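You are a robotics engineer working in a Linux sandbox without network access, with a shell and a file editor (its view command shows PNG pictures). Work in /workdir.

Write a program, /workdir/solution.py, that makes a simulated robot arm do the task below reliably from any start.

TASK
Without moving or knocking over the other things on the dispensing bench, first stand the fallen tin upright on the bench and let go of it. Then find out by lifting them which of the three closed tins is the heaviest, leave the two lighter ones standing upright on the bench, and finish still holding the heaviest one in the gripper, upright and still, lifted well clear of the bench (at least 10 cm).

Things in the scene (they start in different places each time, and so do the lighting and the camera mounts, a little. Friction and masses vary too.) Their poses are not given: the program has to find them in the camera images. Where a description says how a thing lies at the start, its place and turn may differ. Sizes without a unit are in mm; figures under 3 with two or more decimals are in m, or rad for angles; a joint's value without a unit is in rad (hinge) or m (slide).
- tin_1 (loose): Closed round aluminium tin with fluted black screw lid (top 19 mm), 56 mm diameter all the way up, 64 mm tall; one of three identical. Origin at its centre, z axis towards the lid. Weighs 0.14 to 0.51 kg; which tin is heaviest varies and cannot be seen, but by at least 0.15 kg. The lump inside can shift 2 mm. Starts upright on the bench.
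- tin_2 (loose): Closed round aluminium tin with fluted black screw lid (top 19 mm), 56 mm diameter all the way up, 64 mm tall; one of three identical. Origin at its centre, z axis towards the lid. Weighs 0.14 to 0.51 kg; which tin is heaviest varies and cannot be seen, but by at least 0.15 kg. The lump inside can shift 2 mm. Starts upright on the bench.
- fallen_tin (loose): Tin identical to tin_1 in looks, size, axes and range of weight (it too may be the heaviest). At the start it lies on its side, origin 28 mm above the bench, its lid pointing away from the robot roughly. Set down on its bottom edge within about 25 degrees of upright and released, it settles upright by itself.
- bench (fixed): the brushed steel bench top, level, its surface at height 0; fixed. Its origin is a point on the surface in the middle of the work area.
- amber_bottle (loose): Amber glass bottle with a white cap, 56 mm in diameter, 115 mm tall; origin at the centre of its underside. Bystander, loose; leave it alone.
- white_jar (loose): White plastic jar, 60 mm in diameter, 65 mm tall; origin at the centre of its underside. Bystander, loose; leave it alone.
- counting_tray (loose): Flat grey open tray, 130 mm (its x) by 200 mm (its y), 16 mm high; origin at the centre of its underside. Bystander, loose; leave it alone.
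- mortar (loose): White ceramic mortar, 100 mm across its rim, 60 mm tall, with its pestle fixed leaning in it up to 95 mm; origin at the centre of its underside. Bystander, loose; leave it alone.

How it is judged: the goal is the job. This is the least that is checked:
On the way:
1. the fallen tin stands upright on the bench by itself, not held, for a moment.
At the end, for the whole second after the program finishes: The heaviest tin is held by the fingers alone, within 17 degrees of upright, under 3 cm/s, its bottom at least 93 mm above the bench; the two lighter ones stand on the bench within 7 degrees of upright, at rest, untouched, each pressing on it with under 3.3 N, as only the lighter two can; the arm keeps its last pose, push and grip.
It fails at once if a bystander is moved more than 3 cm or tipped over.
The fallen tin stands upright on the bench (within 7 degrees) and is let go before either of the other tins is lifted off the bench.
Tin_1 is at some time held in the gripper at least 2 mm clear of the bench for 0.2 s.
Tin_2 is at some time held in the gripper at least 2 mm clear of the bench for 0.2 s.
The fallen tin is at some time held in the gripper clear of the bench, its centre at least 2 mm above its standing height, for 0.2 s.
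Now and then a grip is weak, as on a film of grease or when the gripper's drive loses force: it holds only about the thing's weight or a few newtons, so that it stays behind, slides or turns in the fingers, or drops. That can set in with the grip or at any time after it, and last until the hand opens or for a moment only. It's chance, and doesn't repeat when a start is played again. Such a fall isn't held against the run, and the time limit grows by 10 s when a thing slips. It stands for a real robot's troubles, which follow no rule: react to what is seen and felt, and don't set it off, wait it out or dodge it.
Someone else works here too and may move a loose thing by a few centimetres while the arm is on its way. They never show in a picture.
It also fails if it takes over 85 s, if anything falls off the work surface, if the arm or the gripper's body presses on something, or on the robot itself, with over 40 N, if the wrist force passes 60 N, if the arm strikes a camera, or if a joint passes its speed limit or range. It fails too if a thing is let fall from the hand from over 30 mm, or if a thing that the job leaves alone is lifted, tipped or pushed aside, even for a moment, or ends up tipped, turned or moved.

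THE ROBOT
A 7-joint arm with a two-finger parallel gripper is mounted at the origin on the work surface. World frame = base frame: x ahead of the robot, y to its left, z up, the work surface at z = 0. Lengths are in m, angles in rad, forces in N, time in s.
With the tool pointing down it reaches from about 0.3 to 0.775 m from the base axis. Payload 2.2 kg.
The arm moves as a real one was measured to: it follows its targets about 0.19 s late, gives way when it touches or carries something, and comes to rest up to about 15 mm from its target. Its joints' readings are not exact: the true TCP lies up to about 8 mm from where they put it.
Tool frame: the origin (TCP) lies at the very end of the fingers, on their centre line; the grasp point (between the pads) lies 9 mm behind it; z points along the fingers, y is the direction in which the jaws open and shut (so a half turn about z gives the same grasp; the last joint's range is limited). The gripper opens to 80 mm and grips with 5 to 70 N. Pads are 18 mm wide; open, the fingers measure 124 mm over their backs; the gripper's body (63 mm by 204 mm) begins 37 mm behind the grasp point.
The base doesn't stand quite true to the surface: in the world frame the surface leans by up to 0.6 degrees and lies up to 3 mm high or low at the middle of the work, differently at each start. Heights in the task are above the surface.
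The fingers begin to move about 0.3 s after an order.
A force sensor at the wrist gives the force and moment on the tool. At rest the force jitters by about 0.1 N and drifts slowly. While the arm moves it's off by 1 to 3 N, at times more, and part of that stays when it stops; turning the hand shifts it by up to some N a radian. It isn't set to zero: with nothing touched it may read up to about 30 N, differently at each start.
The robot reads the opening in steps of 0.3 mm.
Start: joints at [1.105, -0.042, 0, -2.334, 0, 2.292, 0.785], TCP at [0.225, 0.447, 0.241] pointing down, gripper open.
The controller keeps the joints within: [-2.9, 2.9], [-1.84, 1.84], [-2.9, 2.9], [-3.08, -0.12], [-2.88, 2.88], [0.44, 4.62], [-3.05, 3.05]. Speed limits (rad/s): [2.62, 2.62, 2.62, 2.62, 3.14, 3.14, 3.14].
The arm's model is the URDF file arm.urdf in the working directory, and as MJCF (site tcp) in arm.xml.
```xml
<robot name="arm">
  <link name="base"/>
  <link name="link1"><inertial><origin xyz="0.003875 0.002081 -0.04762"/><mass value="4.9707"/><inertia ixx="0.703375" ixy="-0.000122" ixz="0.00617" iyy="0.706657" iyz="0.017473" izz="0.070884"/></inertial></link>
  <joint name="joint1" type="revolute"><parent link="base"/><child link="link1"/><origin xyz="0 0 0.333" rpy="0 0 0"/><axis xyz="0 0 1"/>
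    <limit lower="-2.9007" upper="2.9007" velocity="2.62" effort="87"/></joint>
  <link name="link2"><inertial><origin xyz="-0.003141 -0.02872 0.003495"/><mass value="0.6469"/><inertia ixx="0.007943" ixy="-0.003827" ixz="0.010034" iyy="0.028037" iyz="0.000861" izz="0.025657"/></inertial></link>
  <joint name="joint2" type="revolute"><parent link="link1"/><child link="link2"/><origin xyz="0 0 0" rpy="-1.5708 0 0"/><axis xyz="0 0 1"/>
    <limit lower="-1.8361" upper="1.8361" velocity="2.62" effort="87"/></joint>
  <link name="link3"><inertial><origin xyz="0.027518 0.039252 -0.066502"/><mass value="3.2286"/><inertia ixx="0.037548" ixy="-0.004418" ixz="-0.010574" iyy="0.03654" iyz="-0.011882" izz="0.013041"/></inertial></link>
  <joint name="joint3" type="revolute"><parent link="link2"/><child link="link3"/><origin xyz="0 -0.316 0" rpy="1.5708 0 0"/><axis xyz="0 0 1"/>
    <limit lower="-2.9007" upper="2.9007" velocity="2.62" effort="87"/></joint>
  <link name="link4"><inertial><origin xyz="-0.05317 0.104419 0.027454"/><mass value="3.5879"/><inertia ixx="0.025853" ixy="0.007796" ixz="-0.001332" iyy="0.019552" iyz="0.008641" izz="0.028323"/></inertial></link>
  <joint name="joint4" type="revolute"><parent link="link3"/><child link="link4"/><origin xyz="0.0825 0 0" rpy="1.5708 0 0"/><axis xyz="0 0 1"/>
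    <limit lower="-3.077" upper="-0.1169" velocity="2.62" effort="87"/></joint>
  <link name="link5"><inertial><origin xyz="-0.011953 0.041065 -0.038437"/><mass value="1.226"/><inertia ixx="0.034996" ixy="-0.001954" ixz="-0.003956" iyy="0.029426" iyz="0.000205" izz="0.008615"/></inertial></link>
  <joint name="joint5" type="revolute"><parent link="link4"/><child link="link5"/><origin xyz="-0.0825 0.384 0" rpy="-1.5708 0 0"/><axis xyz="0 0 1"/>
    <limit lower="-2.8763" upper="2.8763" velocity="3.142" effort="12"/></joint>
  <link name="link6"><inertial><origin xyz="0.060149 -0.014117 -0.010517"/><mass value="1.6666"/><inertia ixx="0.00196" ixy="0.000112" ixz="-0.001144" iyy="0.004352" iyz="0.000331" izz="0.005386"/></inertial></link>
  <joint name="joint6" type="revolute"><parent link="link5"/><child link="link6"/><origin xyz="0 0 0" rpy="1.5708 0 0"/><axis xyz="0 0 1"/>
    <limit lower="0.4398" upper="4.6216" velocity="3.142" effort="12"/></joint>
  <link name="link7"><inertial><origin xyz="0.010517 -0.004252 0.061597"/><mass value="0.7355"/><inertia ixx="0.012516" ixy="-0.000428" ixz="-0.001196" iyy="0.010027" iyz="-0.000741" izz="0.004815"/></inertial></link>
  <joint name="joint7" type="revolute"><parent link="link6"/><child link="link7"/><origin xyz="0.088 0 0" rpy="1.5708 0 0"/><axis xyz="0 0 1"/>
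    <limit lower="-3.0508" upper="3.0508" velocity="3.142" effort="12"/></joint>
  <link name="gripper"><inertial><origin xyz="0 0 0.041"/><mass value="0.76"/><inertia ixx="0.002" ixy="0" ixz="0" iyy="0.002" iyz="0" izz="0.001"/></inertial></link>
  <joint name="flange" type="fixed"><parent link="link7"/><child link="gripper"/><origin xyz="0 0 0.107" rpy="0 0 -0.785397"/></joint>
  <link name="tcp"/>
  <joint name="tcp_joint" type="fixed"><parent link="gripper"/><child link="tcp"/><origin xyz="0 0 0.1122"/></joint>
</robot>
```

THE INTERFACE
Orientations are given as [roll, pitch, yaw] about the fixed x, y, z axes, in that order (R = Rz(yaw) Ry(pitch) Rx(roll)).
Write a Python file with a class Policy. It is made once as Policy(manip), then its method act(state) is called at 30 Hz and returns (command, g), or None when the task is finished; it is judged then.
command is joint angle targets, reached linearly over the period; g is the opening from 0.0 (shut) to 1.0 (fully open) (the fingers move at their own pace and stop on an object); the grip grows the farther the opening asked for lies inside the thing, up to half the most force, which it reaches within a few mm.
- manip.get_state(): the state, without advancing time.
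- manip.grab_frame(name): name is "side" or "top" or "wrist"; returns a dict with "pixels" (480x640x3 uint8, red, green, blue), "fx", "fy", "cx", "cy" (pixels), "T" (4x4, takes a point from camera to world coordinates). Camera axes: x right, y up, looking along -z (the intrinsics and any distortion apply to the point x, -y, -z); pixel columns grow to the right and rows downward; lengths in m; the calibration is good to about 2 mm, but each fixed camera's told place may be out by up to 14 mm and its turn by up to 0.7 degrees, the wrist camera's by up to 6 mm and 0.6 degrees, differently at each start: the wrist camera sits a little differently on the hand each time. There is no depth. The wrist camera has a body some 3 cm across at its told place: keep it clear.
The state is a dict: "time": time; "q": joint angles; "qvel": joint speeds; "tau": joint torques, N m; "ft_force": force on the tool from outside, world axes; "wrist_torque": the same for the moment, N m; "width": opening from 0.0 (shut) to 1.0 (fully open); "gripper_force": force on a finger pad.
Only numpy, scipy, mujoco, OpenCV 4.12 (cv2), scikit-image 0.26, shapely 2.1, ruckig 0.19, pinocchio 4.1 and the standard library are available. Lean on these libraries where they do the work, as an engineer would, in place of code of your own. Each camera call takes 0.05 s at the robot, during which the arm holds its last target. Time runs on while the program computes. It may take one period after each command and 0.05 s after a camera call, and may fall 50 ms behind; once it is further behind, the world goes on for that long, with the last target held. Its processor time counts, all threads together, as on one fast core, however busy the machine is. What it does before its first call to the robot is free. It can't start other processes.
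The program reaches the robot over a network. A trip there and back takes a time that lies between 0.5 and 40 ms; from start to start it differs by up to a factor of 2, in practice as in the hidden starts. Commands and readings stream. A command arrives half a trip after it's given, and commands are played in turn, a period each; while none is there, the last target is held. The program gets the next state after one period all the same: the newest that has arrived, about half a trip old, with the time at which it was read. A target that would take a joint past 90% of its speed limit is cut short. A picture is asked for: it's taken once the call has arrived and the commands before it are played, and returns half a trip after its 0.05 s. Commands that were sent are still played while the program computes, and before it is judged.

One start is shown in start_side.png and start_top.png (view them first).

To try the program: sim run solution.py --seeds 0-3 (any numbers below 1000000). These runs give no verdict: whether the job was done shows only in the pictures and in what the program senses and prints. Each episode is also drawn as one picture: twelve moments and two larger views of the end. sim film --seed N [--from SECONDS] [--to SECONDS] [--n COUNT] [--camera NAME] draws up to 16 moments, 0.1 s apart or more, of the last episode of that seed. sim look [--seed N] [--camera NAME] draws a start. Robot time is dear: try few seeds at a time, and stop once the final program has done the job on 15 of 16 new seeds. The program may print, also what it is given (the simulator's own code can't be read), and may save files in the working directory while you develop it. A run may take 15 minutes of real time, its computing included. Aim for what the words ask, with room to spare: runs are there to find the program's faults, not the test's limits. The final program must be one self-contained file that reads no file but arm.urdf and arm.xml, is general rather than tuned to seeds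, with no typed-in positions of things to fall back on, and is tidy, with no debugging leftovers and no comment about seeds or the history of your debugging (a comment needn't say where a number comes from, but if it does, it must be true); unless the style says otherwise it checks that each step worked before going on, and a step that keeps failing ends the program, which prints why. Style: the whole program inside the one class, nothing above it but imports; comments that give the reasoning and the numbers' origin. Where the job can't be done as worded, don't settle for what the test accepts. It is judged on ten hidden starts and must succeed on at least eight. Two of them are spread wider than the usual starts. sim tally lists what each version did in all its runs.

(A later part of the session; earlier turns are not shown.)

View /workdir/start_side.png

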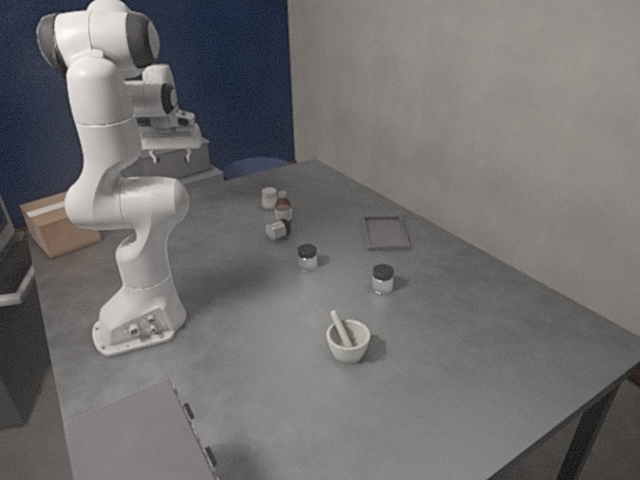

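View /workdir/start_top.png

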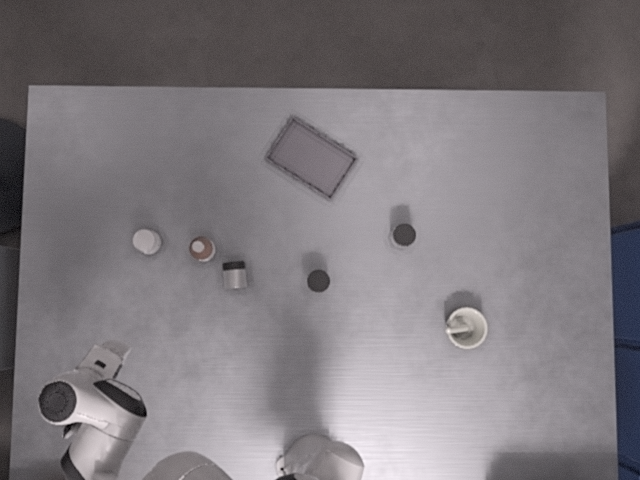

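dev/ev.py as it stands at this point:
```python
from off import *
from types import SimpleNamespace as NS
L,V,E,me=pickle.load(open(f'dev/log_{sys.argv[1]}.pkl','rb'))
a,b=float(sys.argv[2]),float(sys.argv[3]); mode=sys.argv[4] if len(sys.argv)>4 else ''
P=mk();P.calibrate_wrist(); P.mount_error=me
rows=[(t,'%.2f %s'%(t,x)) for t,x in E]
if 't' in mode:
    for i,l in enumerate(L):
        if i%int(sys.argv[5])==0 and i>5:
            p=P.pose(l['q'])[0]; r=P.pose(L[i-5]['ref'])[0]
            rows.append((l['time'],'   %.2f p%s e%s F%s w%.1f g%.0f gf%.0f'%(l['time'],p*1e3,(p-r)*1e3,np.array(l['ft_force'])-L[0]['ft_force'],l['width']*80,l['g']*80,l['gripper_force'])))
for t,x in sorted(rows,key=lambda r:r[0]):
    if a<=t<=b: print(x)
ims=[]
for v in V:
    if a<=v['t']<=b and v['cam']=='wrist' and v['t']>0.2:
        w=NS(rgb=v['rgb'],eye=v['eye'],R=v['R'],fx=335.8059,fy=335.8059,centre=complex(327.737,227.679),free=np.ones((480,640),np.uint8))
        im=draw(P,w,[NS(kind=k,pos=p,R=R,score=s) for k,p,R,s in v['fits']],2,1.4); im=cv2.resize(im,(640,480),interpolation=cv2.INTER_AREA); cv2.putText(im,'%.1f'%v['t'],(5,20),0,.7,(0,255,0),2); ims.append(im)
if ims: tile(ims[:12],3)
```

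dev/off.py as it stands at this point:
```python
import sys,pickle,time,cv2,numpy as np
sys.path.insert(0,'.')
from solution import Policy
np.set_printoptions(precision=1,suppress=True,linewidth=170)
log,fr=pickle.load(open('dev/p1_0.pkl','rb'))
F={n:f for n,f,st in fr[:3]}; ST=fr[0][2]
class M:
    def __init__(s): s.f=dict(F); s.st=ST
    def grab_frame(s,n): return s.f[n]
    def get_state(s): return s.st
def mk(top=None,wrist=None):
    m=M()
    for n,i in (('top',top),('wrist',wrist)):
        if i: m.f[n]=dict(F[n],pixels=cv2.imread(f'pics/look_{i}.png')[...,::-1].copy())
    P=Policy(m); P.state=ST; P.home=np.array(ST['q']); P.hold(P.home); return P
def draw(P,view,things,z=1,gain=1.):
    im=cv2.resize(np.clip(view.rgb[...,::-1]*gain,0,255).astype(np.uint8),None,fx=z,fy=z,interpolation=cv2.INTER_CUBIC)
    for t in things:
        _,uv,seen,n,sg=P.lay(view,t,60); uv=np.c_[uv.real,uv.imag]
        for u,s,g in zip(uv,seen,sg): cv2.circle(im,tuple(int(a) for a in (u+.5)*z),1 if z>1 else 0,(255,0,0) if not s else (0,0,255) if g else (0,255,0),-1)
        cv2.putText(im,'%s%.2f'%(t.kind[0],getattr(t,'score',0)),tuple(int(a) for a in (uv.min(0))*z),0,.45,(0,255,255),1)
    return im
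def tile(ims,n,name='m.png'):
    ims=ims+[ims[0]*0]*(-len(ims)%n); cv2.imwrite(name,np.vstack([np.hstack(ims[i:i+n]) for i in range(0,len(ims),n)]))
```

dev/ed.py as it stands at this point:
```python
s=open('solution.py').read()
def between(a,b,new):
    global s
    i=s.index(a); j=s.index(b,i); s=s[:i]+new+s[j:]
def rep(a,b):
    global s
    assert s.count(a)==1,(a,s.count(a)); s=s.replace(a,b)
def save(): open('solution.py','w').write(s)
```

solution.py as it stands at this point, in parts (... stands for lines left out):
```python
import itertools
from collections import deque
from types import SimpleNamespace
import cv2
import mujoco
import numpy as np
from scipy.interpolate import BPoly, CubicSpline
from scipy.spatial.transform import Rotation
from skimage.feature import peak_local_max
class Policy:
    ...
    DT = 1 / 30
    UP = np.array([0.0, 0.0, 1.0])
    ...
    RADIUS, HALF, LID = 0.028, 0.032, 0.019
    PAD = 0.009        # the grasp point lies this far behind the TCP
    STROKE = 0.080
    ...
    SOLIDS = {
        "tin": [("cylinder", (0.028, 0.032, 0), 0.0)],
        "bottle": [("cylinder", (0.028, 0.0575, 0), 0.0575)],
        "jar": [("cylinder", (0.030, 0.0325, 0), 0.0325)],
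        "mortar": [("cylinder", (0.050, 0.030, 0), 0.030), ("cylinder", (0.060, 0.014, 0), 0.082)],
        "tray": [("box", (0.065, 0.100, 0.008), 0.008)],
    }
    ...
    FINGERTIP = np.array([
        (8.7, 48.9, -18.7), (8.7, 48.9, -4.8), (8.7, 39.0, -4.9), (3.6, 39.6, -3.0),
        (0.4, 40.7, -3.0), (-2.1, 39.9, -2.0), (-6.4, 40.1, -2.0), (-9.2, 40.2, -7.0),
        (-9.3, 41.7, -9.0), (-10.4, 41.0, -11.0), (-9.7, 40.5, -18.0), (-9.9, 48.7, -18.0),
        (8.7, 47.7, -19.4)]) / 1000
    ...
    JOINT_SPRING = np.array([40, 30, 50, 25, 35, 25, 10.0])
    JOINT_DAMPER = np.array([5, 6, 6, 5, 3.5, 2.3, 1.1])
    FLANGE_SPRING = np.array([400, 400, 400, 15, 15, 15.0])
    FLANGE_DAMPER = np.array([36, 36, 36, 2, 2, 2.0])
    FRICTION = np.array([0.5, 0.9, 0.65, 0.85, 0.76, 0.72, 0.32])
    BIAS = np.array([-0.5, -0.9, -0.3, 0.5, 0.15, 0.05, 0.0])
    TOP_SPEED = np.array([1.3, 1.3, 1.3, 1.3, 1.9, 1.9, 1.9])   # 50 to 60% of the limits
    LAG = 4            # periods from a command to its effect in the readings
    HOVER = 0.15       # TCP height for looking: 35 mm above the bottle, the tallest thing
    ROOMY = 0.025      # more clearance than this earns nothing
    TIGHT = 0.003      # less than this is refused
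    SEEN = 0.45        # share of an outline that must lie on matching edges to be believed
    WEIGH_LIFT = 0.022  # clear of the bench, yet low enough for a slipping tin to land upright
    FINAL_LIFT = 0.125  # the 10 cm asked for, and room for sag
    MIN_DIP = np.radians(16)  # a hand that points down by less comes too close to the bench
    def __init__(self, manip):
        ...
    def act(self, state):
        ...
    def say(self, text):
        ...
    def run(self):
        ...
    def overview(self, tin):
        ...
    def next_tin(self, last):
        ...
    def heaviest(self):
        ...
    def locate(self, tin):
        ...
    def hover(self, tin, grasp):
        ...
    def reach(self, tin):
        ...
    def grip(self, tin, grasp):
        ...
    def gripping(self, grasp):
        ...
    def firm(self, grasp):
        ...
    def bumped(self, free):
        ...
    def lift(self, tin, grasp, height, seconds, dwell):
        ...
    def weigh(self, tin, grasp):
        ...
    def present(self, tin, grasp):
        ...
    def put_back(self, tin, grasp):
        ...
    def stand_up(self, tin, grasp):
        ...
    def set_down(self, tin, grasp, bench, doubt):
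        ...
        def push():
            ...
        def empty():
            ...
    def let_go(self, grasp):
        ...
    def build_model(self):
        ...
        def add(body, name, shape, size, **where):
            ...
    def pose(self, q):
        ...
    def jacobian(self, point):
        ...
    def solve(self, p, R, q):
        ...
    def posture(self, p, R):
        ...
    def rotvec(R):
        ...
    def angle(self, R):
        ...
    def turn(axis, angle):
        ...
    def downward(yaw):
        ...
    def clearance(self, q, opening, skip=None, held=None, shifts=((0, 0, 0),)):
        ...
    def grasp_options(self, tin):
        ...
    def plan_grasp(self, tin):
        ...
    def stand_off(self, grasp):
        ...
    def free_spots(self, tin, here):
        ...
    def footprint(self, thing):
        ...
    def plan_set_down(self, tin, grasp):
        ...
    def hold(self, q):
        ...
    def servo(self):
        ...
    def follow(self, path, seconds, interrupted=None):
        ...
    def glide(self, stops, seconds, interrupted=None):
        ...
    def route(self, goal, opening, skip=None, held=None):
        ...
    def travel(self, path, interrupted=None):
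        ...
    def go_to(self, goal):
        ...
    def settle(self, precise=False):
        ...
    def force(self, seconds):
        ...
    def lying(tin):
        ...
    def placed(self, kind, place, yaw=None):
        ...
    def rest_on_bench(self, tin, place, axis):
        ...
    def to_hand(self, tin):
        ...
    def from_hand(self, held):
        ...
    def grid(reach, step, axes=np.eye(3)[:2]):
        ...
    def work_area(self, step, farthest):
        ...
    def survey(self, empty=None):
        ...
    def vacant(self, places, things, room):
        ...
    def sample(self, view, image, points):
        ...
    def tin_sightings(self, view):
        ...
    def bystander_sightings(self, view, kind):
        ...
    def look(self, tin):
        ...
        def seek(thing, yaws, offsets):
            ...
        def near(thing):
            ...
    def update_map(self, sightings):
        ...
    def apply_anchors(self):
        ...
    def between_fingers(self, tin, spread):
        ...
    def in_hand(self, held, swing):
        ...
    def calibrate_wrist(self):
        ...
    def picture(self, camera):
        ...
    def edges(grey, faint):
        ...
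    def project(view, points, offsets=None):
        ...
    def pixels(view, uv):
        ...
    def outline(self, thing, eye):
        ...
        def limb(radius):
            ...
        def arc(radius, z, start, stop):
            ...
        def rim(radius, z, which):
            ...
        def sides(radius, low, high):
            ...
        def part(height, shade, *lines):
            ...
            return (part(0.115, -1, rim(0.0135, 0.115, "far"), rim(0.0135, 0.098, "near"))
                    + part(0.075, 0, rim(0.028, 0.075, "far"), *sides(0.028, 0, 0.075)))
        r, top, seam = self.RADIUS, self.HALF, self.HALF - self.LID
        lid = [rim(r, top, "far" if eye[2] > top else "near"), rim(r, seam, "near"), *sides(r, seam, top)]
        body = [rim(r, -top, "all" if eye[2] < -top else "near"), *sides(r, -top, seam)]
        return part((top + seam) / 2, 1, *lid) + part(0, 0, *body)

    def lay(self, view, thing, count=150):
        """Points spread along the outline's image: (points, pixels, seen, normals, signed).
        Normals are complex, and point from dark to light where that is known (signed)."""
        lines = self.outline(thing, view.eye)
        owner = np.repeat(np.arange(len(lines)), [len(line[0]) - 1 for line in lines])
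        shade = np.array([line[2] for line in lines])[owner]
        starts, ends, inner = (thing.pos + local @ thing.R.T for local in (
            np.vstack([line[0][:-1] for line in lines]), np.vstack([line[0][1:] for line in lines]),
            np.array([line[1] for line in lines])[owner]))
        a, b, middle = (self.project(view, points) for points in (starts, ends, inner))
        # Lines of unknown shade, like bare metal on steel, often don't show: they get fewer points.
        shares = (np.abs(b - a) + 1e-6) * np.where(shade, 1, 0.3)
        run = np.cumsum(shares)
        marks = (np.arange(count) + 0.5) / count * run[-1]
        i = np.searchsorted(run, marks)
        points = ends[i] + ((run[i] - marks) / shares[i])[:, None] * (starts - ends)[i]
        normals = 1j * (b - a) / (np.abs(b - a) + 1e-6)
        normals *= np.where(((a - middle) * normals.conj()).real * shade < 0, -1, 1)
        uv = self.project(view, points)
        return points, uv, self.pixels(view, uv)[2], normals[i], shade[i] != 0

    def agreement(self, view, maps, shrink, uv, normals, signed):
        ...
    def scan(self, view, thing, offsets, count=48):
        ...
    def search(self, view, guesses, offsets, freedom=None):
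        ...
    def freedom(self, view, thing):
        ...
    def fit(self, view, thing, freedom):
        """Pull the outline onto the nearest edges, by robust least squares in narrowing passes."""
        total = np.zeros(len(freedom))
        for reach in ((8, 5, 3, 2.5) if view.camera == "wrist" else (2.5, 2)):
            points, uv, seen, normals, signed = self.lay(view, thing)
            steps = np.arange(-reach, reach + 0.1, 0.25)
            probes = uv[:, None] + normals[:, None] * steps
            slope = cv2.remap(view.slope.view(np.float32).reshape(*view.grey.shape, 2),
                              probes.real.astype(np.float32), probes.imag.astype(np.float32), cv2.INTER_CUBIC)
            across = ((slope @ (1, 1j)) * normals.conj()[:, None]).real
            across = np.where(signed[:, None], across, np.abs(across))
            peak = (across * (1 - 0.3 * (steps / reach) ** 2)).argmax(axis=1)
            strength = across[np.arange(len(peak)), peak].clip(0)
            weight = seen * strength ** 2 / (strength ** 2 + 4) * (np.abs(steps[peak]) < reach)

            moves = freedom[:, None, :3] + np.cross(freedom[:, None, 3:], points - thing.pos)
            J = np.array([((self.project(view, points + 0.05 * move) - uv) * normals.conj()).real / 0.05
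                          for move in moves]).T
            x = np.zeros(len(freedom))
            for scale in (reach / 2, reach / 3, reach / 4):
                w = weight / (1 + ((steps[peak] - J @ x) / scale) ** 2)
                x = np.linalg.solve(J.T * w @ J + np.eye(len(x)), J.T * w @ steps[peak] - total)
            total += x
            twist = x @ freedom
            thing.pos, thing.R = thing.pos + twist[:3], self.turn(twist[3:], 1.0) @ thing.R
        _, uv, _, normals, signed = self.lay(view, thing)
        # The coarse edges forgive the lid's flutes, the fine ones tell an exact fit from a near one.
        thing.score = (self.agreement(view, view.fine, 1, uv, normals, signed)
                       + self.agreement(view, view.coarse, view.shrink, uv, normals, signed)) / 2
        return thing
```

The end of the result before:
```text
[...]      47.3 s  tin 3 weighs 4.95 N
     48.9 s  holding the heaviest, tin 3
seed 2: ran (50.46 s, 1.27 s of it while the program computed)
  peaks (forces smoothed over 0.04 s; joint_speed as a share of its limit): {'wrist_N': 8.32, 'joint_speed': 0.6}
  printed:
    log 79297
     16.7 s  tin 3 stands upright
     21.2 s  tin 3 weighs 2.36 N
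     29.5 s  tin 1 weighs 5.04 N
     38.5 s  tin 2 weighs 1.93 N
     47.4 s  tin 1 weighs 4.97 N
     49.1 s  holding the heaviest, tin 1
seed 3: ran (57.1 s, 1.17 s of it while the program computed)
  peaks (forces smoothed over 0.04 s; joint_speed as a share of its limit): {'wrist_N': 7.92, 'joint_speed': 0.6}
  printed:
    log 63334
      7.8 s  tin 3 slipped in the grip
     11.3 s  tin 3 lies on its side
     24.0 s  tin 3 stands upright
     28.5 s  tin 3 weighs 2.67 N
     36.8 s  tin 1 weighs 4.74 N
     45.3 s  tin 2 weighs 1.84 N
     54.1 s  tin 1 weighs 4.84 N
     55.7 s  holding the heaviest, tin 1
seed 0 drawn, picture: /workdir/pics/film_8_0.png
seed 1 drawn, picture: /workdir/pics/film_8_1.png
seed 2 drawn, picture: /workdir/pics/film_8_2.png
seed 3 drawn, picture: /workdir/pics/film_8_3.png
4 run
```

```bash
cd /workdir; python dev/ev.py 63334 5.5 9.5 t 3; cp m.png m2.png; python dev/ev.py 01285 4 8.5 t 4;  python dev/ev.py 01285 8.5 50; python dev/ev.py 01285 4 20 >/dev/null
```

View /workdir/m.png

View /workdir/pics/film_8_0.png

```text
   5.58 p[375.9 257.1  27.4] e[-1.  -2.9 -4.3] F[-0.1 -0.2 -0.8] w80.0 g80 gf0
   5.68 p[373.5 256.8  22.6] e[-0.  -2.8 -1.9] F[-0.4 -0.1 -0.4] w80.0 g80 gf0
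   5.78 p[372.9 257.   21.6] e[ 0.8 -2.4  0.2] F[ 0.1 -0.4 -0.1] w80.0 g80 gf0
   5.88 p[372.6 257.5  21.6] e[ 0.8 -1.8  0.7] F[ 0.   0.3 -0. ] w80.0 g80 gf0
   5.98 p[372.2 258.1  21.6] e[ 0.3 -1.2  0.7] F[-0.1  0.  -0.1] w80.0 g80 gf0
   6.08 p[371.7 258.8  21.6] e[-0.1 -0.5  0.7] F[-0.1 -0.2 -0.4] w80.0 g80 gf0
   6.18 p[371.4 259.4  21.6] e[-0.5  0.1  0.7] F[ 0.2 -0.2 -0.1] w80.0 g0 gf0
6.25 between [-13.6  -0.7  -0.1] d [-0.9 -1.1 -0.9] ang 1.2 sc [0.66]
   6.35 p[371.1 259.8  21.6] e[-0.8  0.4  0.7] F[ 0.1  0.1 -0.3] w80.0 g0 gf0
   6.45 p[371.1 259.8  21.5] e[-0.8  0.4  0.7] F[-0.1 -0.2  0. ] w80.0 g0 gf0
   6.55 p[371.1 259.7  21.5] e[-0.8  0.4  0.7] F[ 0.1 -0.2 -0.3] w80.0 g0 gf0
   6.65 p[371.1 259.7  21.5] e[-0.8  0.4  0.7] F[ 0.1 -0.1 -0.1] w75.2 g0 gf0
   6.75 p[371.1 259.7  21.5] e[-0.8  0.4  0.7] F[ 0.2  0.1 -0.2] w65.9 g0 gf0
   6.85 p[371.1 259.8  21.5] e[-0.8  0.5  0.7] F[ 0.2  0.7 -0.2] w56.2 g0 gf0
   6.95 p[371.1 259.8  21.5] e[-0.8  0.5  0.7] F[ 0.  -0.4  1.1] w55.5 g0 gf35
7.05 between [-13.8   1.1   0. ] d [-0.2  1.1  0.3] ang 1.5 sc [0.57]
   7.12 p[371.1 259.9  21.5] e[-0.8  0.5  0.7] F[ 0.   0.1 -0.1] w55.5 g0 gf6
   7.22 p[371.1 259.9  21.5] e[-0.8  0.6  0.7] F[ 0.  -0.2 -1. ] w55.5 g0 gf4
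   7.32 p[371.6 260.4  24. ] e[-0.2  1.   1.4] F[-0.4 -0.9 -1.6] w55.5 g0 gf4
   7.42 p[371.9 261.3  32.3] e[0. 2. 4.] F[-0.1 -0.1 -1.7] w55.5 g0 gf4
   7.52 p[372.6 262.3  45.4] e[0.7 3.  7.3] F[ 1.2 -0.9 -0.6] w45.9 g0 gf4
   7.62 p[373.2 262.8  59.4] e[1.4 3.5 9.8] F[-0.   0.1  0. ] w26.2 g0 gf0
   7.72 p[373.4 262.4  66.9] e[1.5 3.  8.1] F[-0.1 -0.4  0.9] w6.9 g0 gf0
7.75 tin 3 slipped in the grip
   7.82 p[372.7 261.2  66.6] e[0.8 1.9 6. ] F[-0.1 -0.6  0. ] w0.7 g0 gf0
   7.92 p[371.9 260.3  66. ] e[0.  1.  5.2] F[-0.3 -0.2 -0.1] w0.3 g0 gf0
   8.02 p[371.4 259.7  65.7] e[-0.5  0.4  4.8] F[-0.2 -0.2  0. ] w0.3 g0 gf0
   8.12 p[371.  259.2  65.4] e[-0.9 -0.1  4.5] F[ 0.1 -0.5 -0.1] w0.3 g0 gf0
   8.22 p[370.7 258.8  65.1] e[-1.2 -0.5  4.3] F[-0.2 -0.2 -0.4] w0.3 g0 gf0
   8.32 p[370.4 258.5  64.9] e[-1.4 -0.8  4.1] F[-0.1 -0.4 -0.3] w0.3 g0 gf0
   8.42 p[370.2 258.3  64.8] e[-1.6 -1.   4. ] F[-0.  -0.2 -0.4] w0.3 g80 gf0
   8.52 p[369.8 258.   64.3] e[-2.1 -1.4  3.5] F[ 0.5 -0.2  0.2] w0.3 g80 gf0
   8.62 p[368.9 257.3  62.8] e[-3.  -2.   1.9] F[-0.1  0.1 -0.2] w0.3 g80 gf0
   8.72 p[368.  256.8  61.1] e[-3.8 -2.5  0.3] F[-0.3 -0.  -0.5] w2.8 g80 gf0
   8.82 p[367.5 256.4  60.1] e[-4.4 -2.9 -0.8] F[ 0.1 -0.1 -0.5] w11.4 g80 gf0
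   8.92 p[367.3 256.4  59.8] e[-4.5 -3.  -1. ] F[-0.1 -0.1 -0.2] w21.0 g80 gf0
   9.02 p[367.6 256.4  59.8] e[-4.3 -2.9 -1.1] F[ 0.2 -0.2 -0.3] w31.0 g80 gf0
   9.12 p[368.1 256.7  59.7] e[-3.7 -2.6 -1.1] F[ 0.3 -0.2 -0.4] w40.7 g80 gf0
   9.22 p[368.8 257.   59.7] e[-3.  -2.3 -1.1] F[-0.2  0.1 -0.2] w50.7 g80 gf0
   9.32 p[369.7 257.4  59.9] e[-2.2 -1.9 -0.9] F[-0.3 -0.6 -0.3] w60.7 g80 gf0
   9.42 p[370.5 258.   60.3] e[-1.4 -1.3 -0.6] F[-0.6 -0.  -0.2] w70.7 g80 gf0
   4.05 p[503.9 212.  149.5] e[ 0.3 -0.7 -0.6] F[ 0.  -0.   0.1] w80.0 g80 gf0
   4.18 p[504.3 212.3 149.8] e[ 0.7 -0.5 -0.2] F[ 0.1 -0.1 -0.1] w80.0 g80 gf0
4.26 plan tin 3 pos [505.1 212.9  41. ] c25 o80 span64 tilt0
   4.44 p[504.3 212.3 149.8] e[ 0.7 -0.4 -0.2] F[0.2 0.  0. ] w80.0 g80 gf0
   4.58 p[504.3 212.3 149.8] e[ 0.7 -0.4 -0.2] F[0.  0.1 0. ] w80.0 g80 gf0
   4.71 p[504.3 212.3 147.9] e[ 0.6 -0.5 -0.2] F[-0.2 -0.4  0.8] w80.0 g80 gf0
   4.84 p[505.3 212.7 139.3] e[ 1.  -0.1 -1.1] F[ 0.1 -0.2  0.7] w80.0 g80 gf0
   4.97 p[505.9 213.  123.1] e[ 0.7  0.  -3.3] F[ 0.4 -0.7  0.5] w80.0 g80 gf0
   5.11 p[505.6 212.9 101.7] e[ 0.5 -0.1 -5.2] F[-0.9 -0.2 -0.7] w80.0 g80 gf0
   5.24 p[504.9 212.5  79.5] e[-0.2 -0.4 -6. ] F[ 0.4 -1.3  0.3] w80.0 g80 gf0
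   5.38 p[504.8 212.5  60.5] e[-0.4 -0.5 -5.1] F[-0.1  0.3 -0.4] w80.0 g80 gf0
   5.51 p[504.9 212.5  46.9] e[-0.2 -0.5 -3.2] F[-0.2 -0.6 -0. ] w80.0 g80 gf0
   5.64 p[505.2 212.5  40.1] e[ 0.  -0.5 -1.1] F[-0.3 -0.  -0.5] w80.0 g80 gf0
   5.78 p[505.4 212.6  38.8] e[ 0.3 -0.4  0.6] F[ 0.1 -0.3  0.4] w80.0 g80 gf0
   5.91 p[505.6 212.7  38.9] e[ 0.5 -0.3  0.9] F[ 0.1  0.1 -0. ] w80.0 g0 gf0
5.99 between [ 3.6 -1.6 -0.2] d [ 3.7 -1.1  2. ] ang 0.7 sc [0.74]
   6.12 p[505.5 212.6  38.5] e[ 0.4 -0.3  0.5] F[0.1 0.1 0.1] w80.0 g0 gf0
   6.26 p[505.5 212.6  38.3] e[ 0.3 -0.3  0.3] F[ 0.1  0.  -0. ] w80.0 g0 gf0
   6.39 p[505.5 212.6  38.3] e[ 0.3 -0.3  0.3] F[ 0.2 -0.2  0.1] w75.9 g0 gf0
   6.53 p[505.5 212.6  38.3] e[ 0.3 -0.3  0.3] F[-0.1  0.1  0.5] w63.5 g0 gf3
6.70 between [ 4.3 -1.7 -0.9] d [ 0.6 -1.7 -0.2] ang 0.0 sc [0.74]
   6.73 p[505.5 212.6  38.3] e[ 0.4 -0.3  0.3] F[ 0.4 -0.5  0.2] w63.5 g0 gf15
   6.87 p[506.  212.8  38.6] e[ 0.9 -0.1  0.6] F[-0.4  0.1 -0.1] w63.5 g0 gf3
   7.00 p[507.7 213.5  43.3] e[2.6 0.6 2.1] F[-0.1  0.4 -1. ] w63.5 g0 gf3
   7.13 p[508.  213.7  56.8] e[2.9 0.7 5.1] F[-0.4  0.2  0.1] w63.5 g0 gf3
   7.27 p[507.9 213.6  74.3] e[2.8 0.7 7.6] F[-0.5  0.6 -0.1] w46.2 g0 gf0
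   7.40 p[507.5 213.4  88.1] e[2.4 0.5 7.8] F[-0.   0.3  1.6] w19.7 g0 gf0
7.50 tin 3 slipped in the grip
   7.53 p[506.8 213.1  90.3] e[1.7 0.2 5.6] F[ 0.2  0.2 -0.1] w1.7 g0 gf0
   7.67 p[505.9 212.8  89.7] e[ 0.8 -0.2  4.6] F[ 0.1  0.1 -0.5] w0.3 g0 gf0
   7.80 p[505.4 212.5  89.3] e[ 0.3 -0.4  4.2] F[ 0.5  0.3 -0. ] w0.3 g0 gf0
   7.93 p[504.8 212.3  88.8] e[-0.3 -0.7  3.8] F[0.4 0.4 0.1] w0.3 g0 gf0
   8.07 p[504.2 212.   88.4] e[-0.9 -0.9  3.3] F[0.1 0.2 0. ] w0.3 g0 gf0
   8.20 p[503.9 211.9  88.1] e[-1.3 -1.   3.1] F[0.3 0.1 0. ] w0.3 g80 gf0
   8.33 p[502.2 211.2  86.4] e[-2.9 -1.7  1.3] F[ 0.2 -0.9  0.3] w0.3 g80 gf0
   8.47 p[501.  210.7  84.1] e[-4.1 -2.3 -1. ] F[-0.2 -0.1  0.2] w2.1 g80 gf0
10.27 plan tin 3 pos [508.7 217.6  41. ] c25 o80 span64 tilt15
11.07 tin 3 lies on its side
11.07 plan tin 3 pos [503.6 211.4  37.3] c25 o80 span64 tilt0
11.94 plan tin 3 pos [504.6 211.5  38.1] c25 o80 span64 tilt0
13.68 between [ 7.4 -2.6 -3.9] d [ 7.4 -1.8 -1.7] ang 0.0 sc [0.73]
13.68 tin 3 is not between the fingers; looking again
14.72 plan tin 3 pos [504.6 211.5  38.1] c25 o80 span64 tilt0
14.79 plan tin 3 pos [504.6 211.6  38.3] c25 o80 span64 tilt0
16.52 between [ 7.7 -2.8 -4. ] d [ 7.6 -1.8 -1.6] ang 0.2 sc [0.72]
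16.52 tin 3 is not between the fingers; looking again
17.56 plan tin 3 pos [504.6 211.6  38.3] c25 o80 span64 tilt0
17.64 plan tin 3 pos [504.5 211.5  38.3] c25 o80 span64 tilt0
19.38 between [ 8.2 -2.7 -4. ] d [ 8.2 -1.8 -1.6] ang 0.0 sc [0.72]
19.38 tin 3 is not between the fingers; looking again
20.41 plan tin 3 pos [504.5 211.5  38.3] c25 o80 span64 tilt0
20.48 plan tin 3 pos [504.7 211.6  38.5] c25 o80 span64 tilt0
22.23 between [ 5.  -2.4 -2.7] d [ 5.  -1.4 -0.3] ang 0.6 sc [0.75]
22.94 between [ 8.7 -2.1 -5.4] d [ 3.6 -2.1 -2.3] ang 0.2 sc [0.72]
24.15 in_hand [ 1.9 -1.5 -4.4] d [-6.8  0.5  1. ] ang 81.7 sc [0.55, 0.63]
25.42 in_hand [ 2.5 -1.8 -5.9] d [ 0.6 -0.3 -1.5] ang 0.0 sc [0.73, 0.8]
26.80 hold tcp [390.1 208.8  35. ] floor 10.5
28.33 plan tin 3 pos [387.6 209.3  38.5] c24 o80 span56 tilt16
29.98 tin 3 lies on its side
29.98 plan tin 3 pos [391.2 207.1  34.5] c23 o80 span56 tilt8
30.79 plan tin 3 pos [391.2 208.   35.7] c23 o80 span56 tilt8
32.60 between [-10.    0.1  -2.9] d [-1.3  0.   1.3] ang 0.1 sc [0.87]
33.41 between [-10.1   0.   -3.6] d [-0.2  0.   0.2] ang 0.0 sc [0.91]
34.62 in_hand [-9.9  0.  -3.6] d [ 0.2  0.  -0.1] ang 0.0 sc [0.95, 0.79]
40.46 in_hand [-10.    0.2  -3.1] d [-0.1  0.2  0.5] ang 0.0 sc [0.93, 0.93]
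41.92 hold tcp [392.5 211.9  47.3] floor 7.7
43.56 plan tin 3 pos [387.8 211.9  39.7] c25 o80 span56 tilt0
47.80 tin 3 stands upright
47.80 plan tin 3 pos [388.2 210.7  37.7] c25 o80 span56 tilt0
47.88 plan tin 3 pos [388.2 210.7  37.8] c25 o80 span56 tilt0
49.56 between [-1.2  0.3 -2. ] d [-0.8  0.3 -0.4] ang 0.0 sc [0.84]
```

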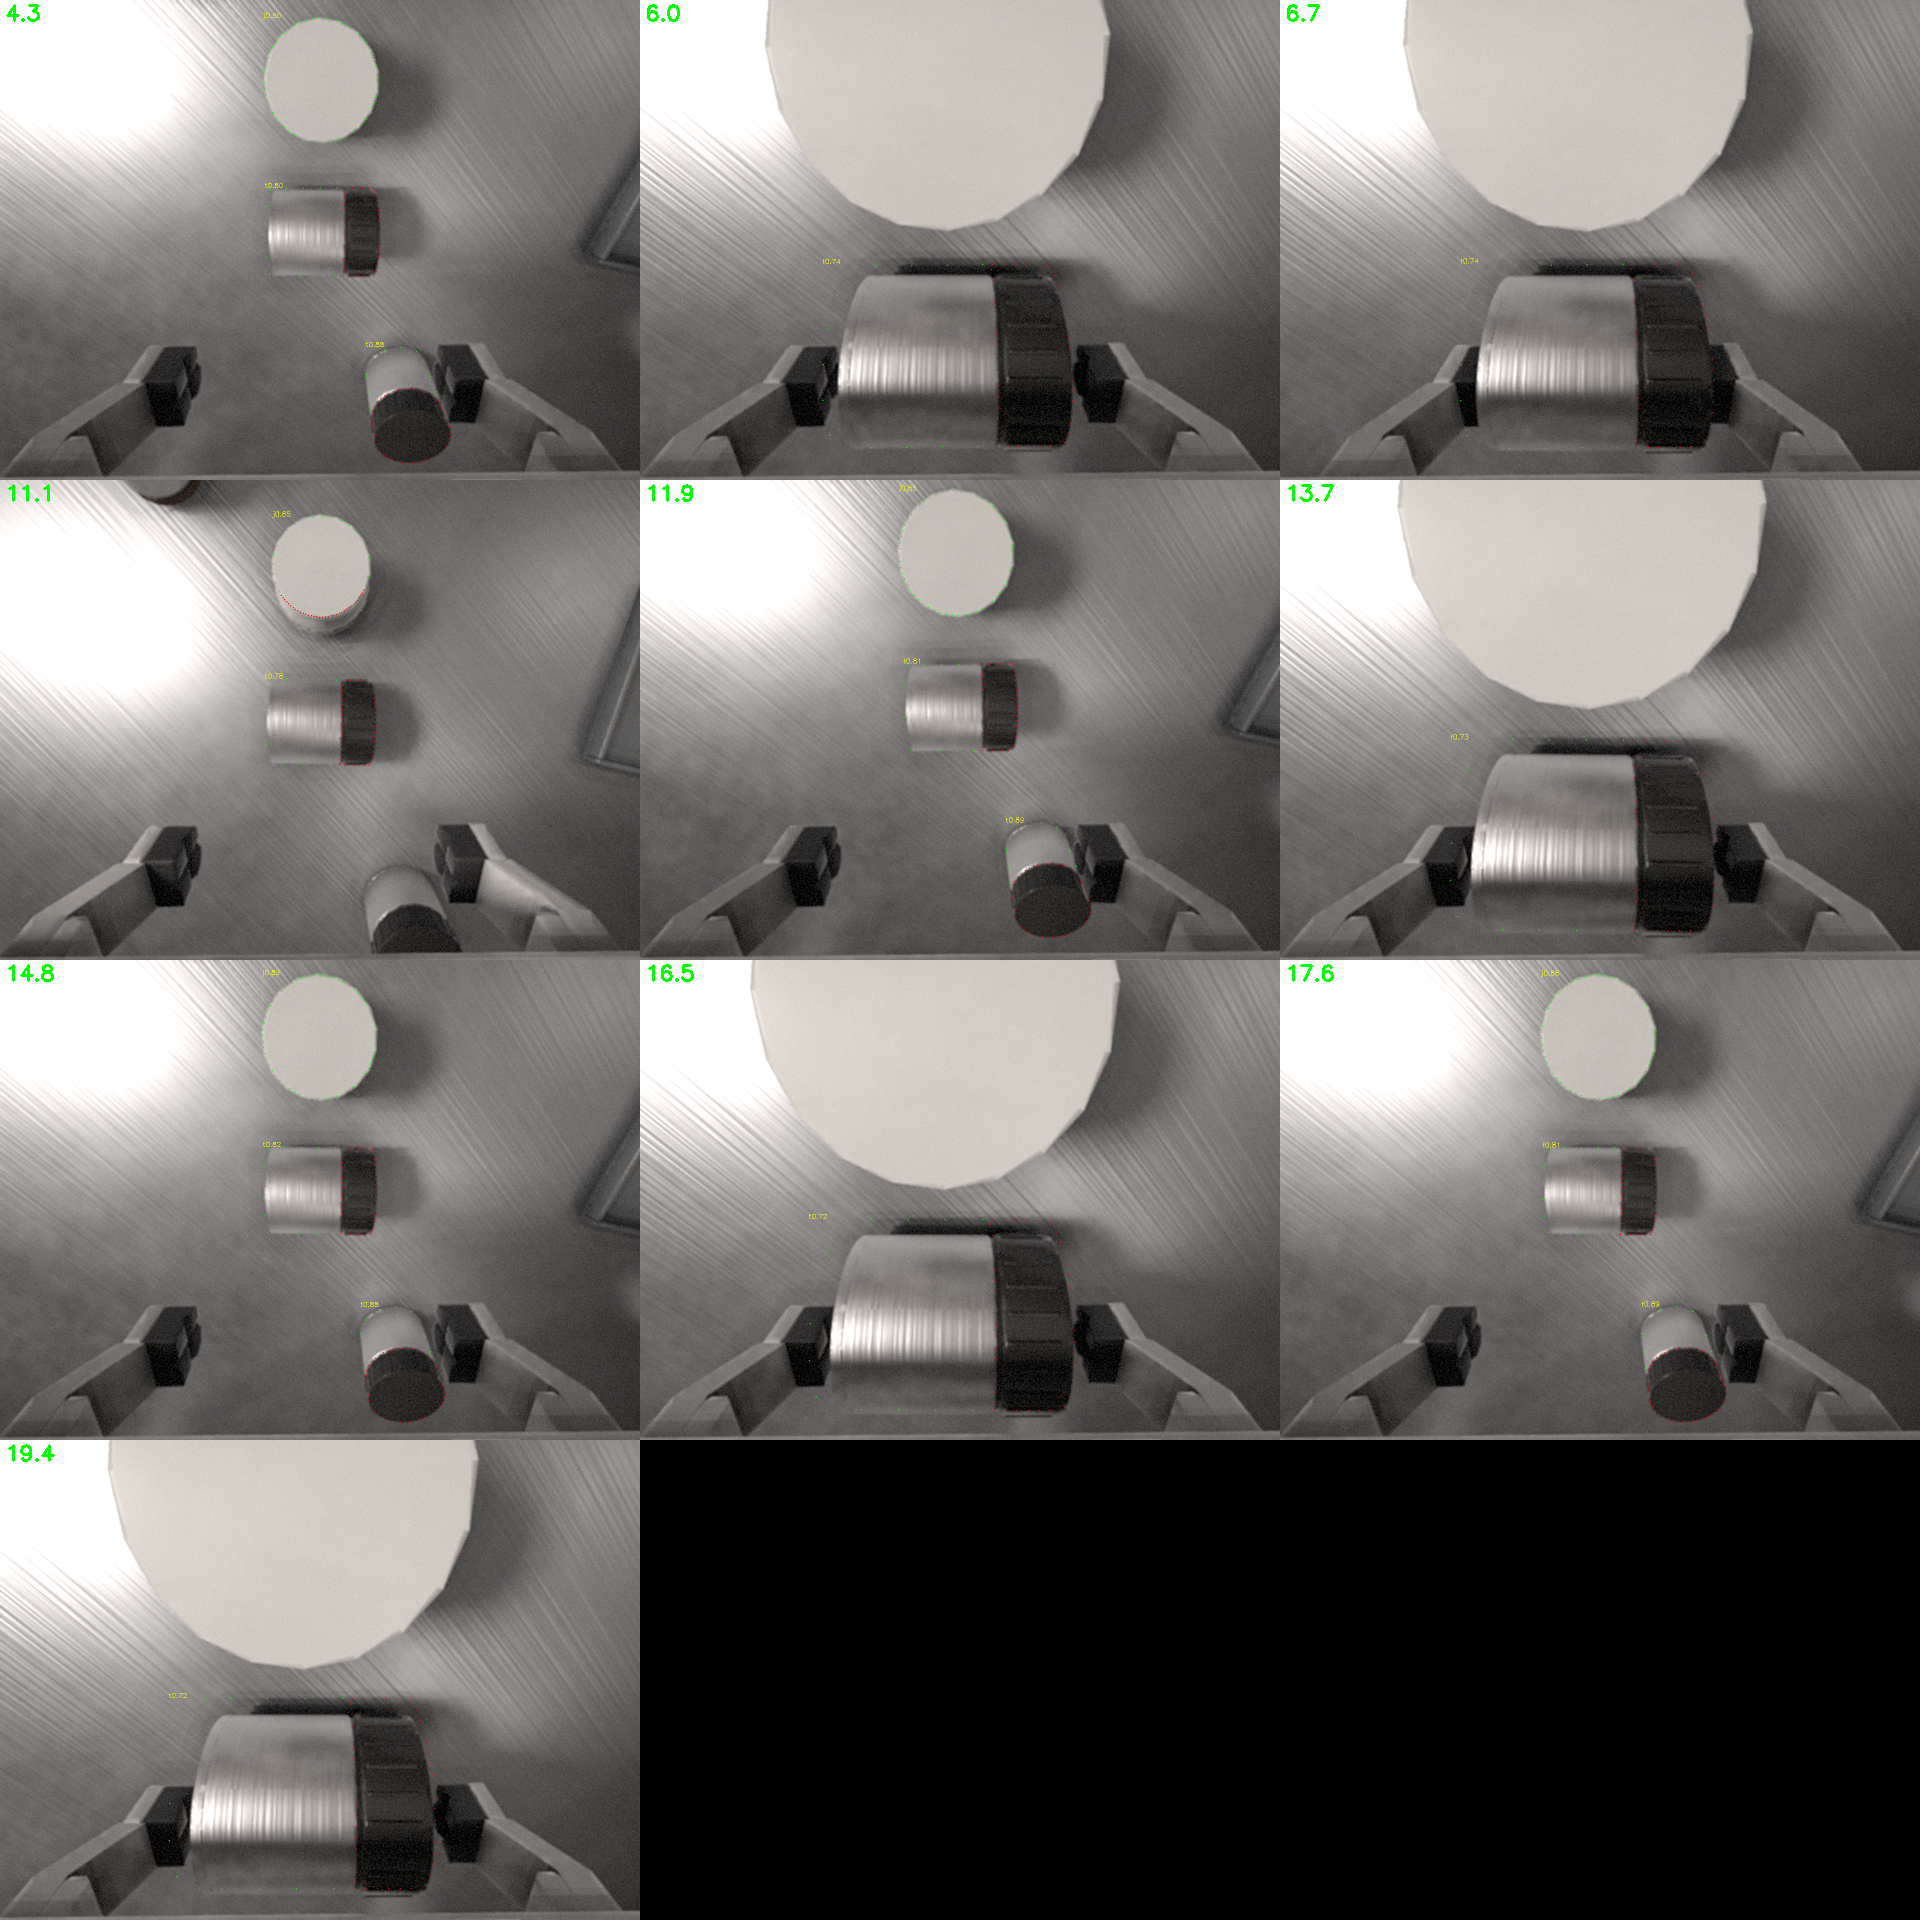

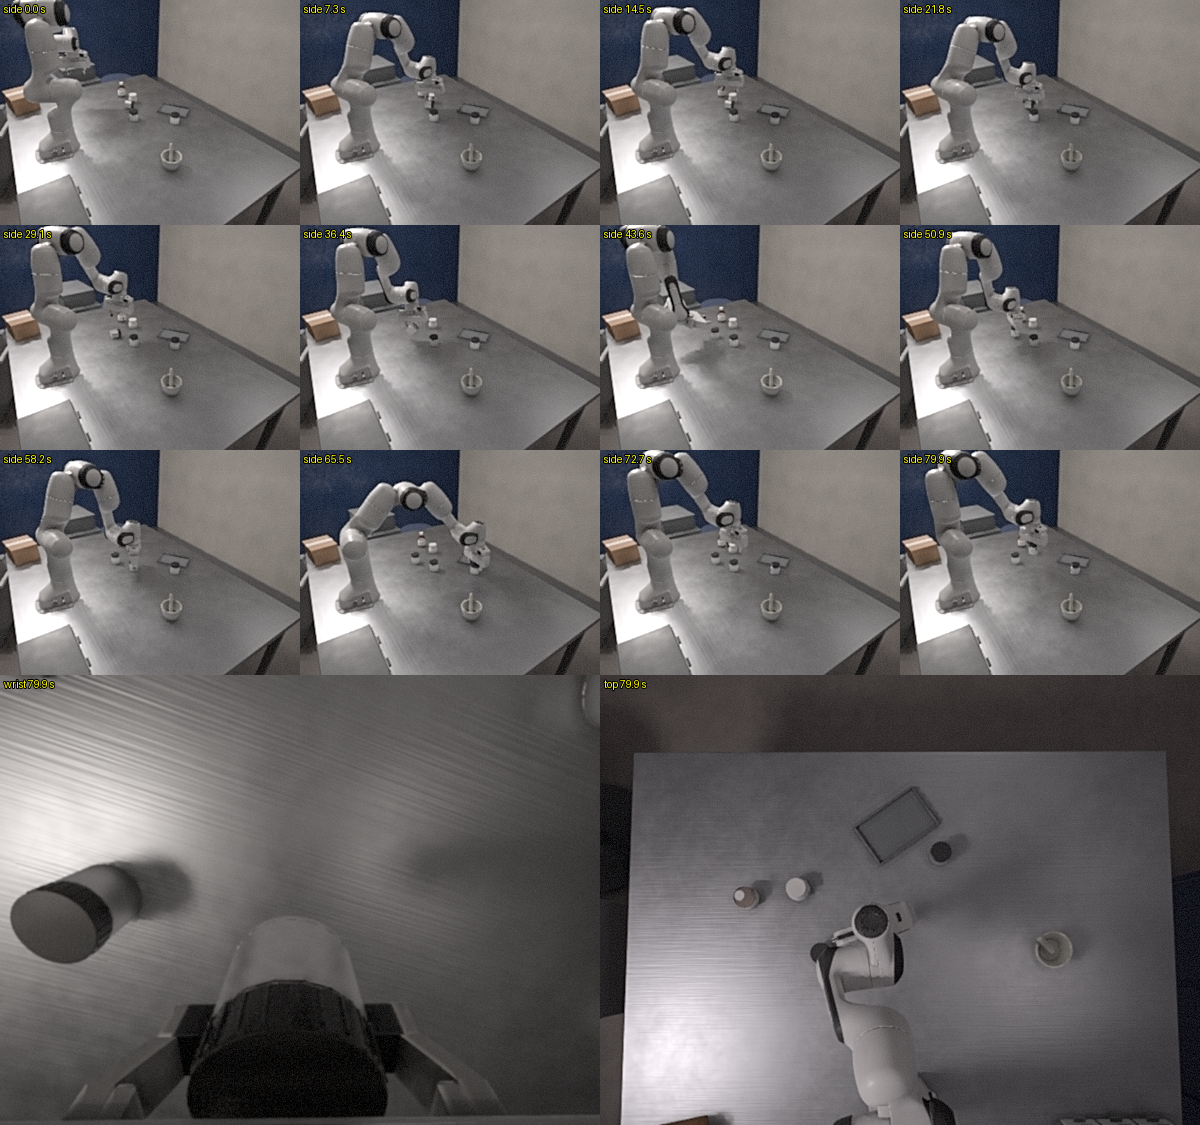

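```bash
cd /workdir; python - <<'E'
import pickle,numpy as np
np.set_printoptions(precision=2,suppress=True)
L,V,E,me=pickle.load(open('dev/log_01285.pkl','rb'))
for l in L[::30]:
    if 28<l['time']<49: print(round(l['time'],1),l['ref'])
E
cat > dev/rl.py <<'E'
from off import *
from types import SimpleNamespace as NS
import glob
for f in sorted(glob.glob('dev/log_*.pkl')):
    L,V,E,me=pickle.load(open(f,'rb'))
    P=mk();P.calibrate_wrist(); P.mount_error=me; m=P.manip; out={0:[],1:[]}
    for v in V[2:]:
        if v['cam']!='wrist' or 'tag' in v or not v['fits']: continue
        p,R=P.pose(v['st']['q']); T=np.eye(4);T[:3,:3]=v['R'];T[:3,3]=v['eye']-R@me
        m.f['wrist']=dict(F['wrist'],pixels=v['rgb'],T=T); m.st=P.state=v['st']
        k,pp,RR,sc=v['fits'][0]; ly=RR[2,2]<.7
        if sc<.6: continue
        g=P.placed('tin',pp,np.arctan2(RR[1,2],RR[0,2]) if ly else None)
        r=P.search(P.picture('wrist'),[g],P.grid(.02,.004)); h=.028 if ly else .032
        out[int(ly)].append('%s%.1f(%.1f)'%('H' if p[2]>.2 else '',(r.pos[2]-h)*1e3,(pp[2]-h)*1e3))
    print(f,'\n lying',' '.join(out[1]),'\n up',' '.join(out[0]))
E
python dev/rl.py
cat > dev/ed7.py <<'E'
from ed import *
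rep('def lay(self, view, thing, count=150):','def lay(self, view, thing, count=150, unsure=0.3):')
rep('np.where(shade, 1, 0.3)','np.where(shade, 1, unsure)')
rep('''            points, uv, seen, normals, signed = self.lay(view, thing)
            steps''','''            points, uv, seen, normals, signed = self.lay(view, thing, unsure=1.0)
            steps''')
rep('''            weight = seen * strength ** 2 / (strength ** 2 + 4) *''','''            # Sharp edges count for most: reflections in the bench and shadows have soft ones.
            weight = seen * strength ** 2 / (strength ** 2 + 25) *''')
save()
E
PYTHONPATH=dev python dev/ed7.py; python dev/rl.py
```

```text
28.9 [ 0.45  0.05  0.01 -2.48  0.05  2.46  0.27]
29.9 [ 0.38  0.18  0.02 -2.28  0.16  2.21  1.17]
31.0 [ 0.41  0.09  0.03 -2.43  0.1   2.4   1.24]
32.0 [ 0.42  0.37  0.05 -2.46  0.14  2.7   1.22]
33.1 [ 0.42  0.37  0.05 -2.46  0.14  2.71  1.22]
34.2 [ 0.43  0.23  0.04 -2.48  0.12  2.59  1.23]
35.4 [ 0.43  0.21  0.04 -2.48  0.09  2.56  1.19]
36.4 [ 0.42  0.17  0.09 -2.53 -0.29  2.42  0.61]
37.4 [ 0.41  0.17  0.19 -2.62 -1.04  2.22 -0.56]
38.4 [ 0.4   0.22  0.3  -2.71 -1.84  2.01 -1.77]
39.4 [ 0.4   0.31  0.35 -2.75 -2.29  1.85 -2.43]
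40.4 [ 0.41  0.36  0.35 -2.74 -2.35  1.81 -2.49]
41.4 [ 0.42  0.46  0.33 -2.7  -2.37  1.75 -2.46]
42.4 [ 0.42  0.5   0.33 -2.69 -2.38  1.71 -2.45]
43.4 [ 0.42  0.02  0.49 -2.9  -2.15  1.97 -2.55]
44.4 [ 0.43  0.01  0.45 -2.88 -1.96  2.02 -2.22]
45.4 [ 0.46  0.    0.25 -2.75 -1.11  2.26 -0.66]
46.4 [ 0.49 -0.01  0.05 -2.62 -0.22  2.51  0.96]
47.4 [ 0.5  -0.01  0.   -2.59 -0.    2.58  1.36]
48.6 [ 0.5   0.14 -0.   -2.59  0.    2.74  1.36]
dev/log_01285.pkl 
 lying H8.6(8.3) 7.4(13.0) 8.1(9.3) 9.0(10.1) 9.0(10.3) 9.1(10.3) 9.0(10.5) 6.3(6.5) 7.5(7.7) 
 up 5.6(5.7) 2.8(5.8) 5.6(5.7) 4.7(4.7) 4.6(4.7) 4.7(4.7) 3.1(4.8) 4.5(4.7)
dev/log_62409.pkl 
 lying H5.2(5.3) 4.0(4.2) 
 up 3.8(3.9) 3.8(3.9) 3.8(3.9) 3.1(3.2) 3.3(3.3) 3.9(3.9) 3.7(3.7) 3.7(3.8)
dev/log_63334.pkl 
 lying H1.0(1.2) -1.8(-1.7) -2.3(-2.3) -1.7(-1.8) 
 up -0.2(-0.3) -0.1(-0.1) -0.2(-0.2) -0.2(-0.2) -0.3(-0.3) -0.9(-0.8) -0.9(-0.9) -0.3(-0.3)
dev/log_79297.pkl 
 lying H4.4(4.3) 0.1(0.1) 
 up 2.0(1.9) 1.8(1.8) 1.7(1.8) 0.3(0.3) 0.2(0.2) 3.7(3.7) 3.9(4.0) 0.0(0.2)
dev/log_01285.pkl 
 lying H6.9(8.3) 7.4(13.0) 6.4(9.3) 7.1(10.1) 6.6(10.3) 7.1(10.3) 7.0(10.5) 5.9(6.5) 6.4(7.7) 
 up 5.6(5.7) 5.8(5.8) 5.7(5.7) 4.6(4.7) 4.6(4.7) 4.4(4.7) 4.6(4.8) 4.0(4.7)
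dev/log_62409.pkl 
 lying H0.8(5.3) 3.1(4.2) 
 up 3.7(3.9) 3.8(3.9) 3.6(3.9) 3.1(3.2) 3.0(3.3) 3.6(3.9) 3.6(3.7) 3.5(3.8)
dev/log_63334.pkl 
 lying H-0.8(1.2) -1.2(-1.7) -2.1(-2.3) -1.7(-1.8) 
 up -0.2(-0.3) -0.2(-0.1) -0.2(-0.2) -0.3(-0.2) -0.4(-0.3) -1.7(-0.8) -1.0(-0.9) -0.3(-0.3)
dev/log_79297.pkl 
 lying H1.1(4.3) 0.1(0.1) 
 up 2.1(1.9) 2.1(1.8) 1.8(1.8) 0.6(0.3) 0.3(0.2) 3.6(3.7) 4.0(4.0) 0.5(0.2)
```

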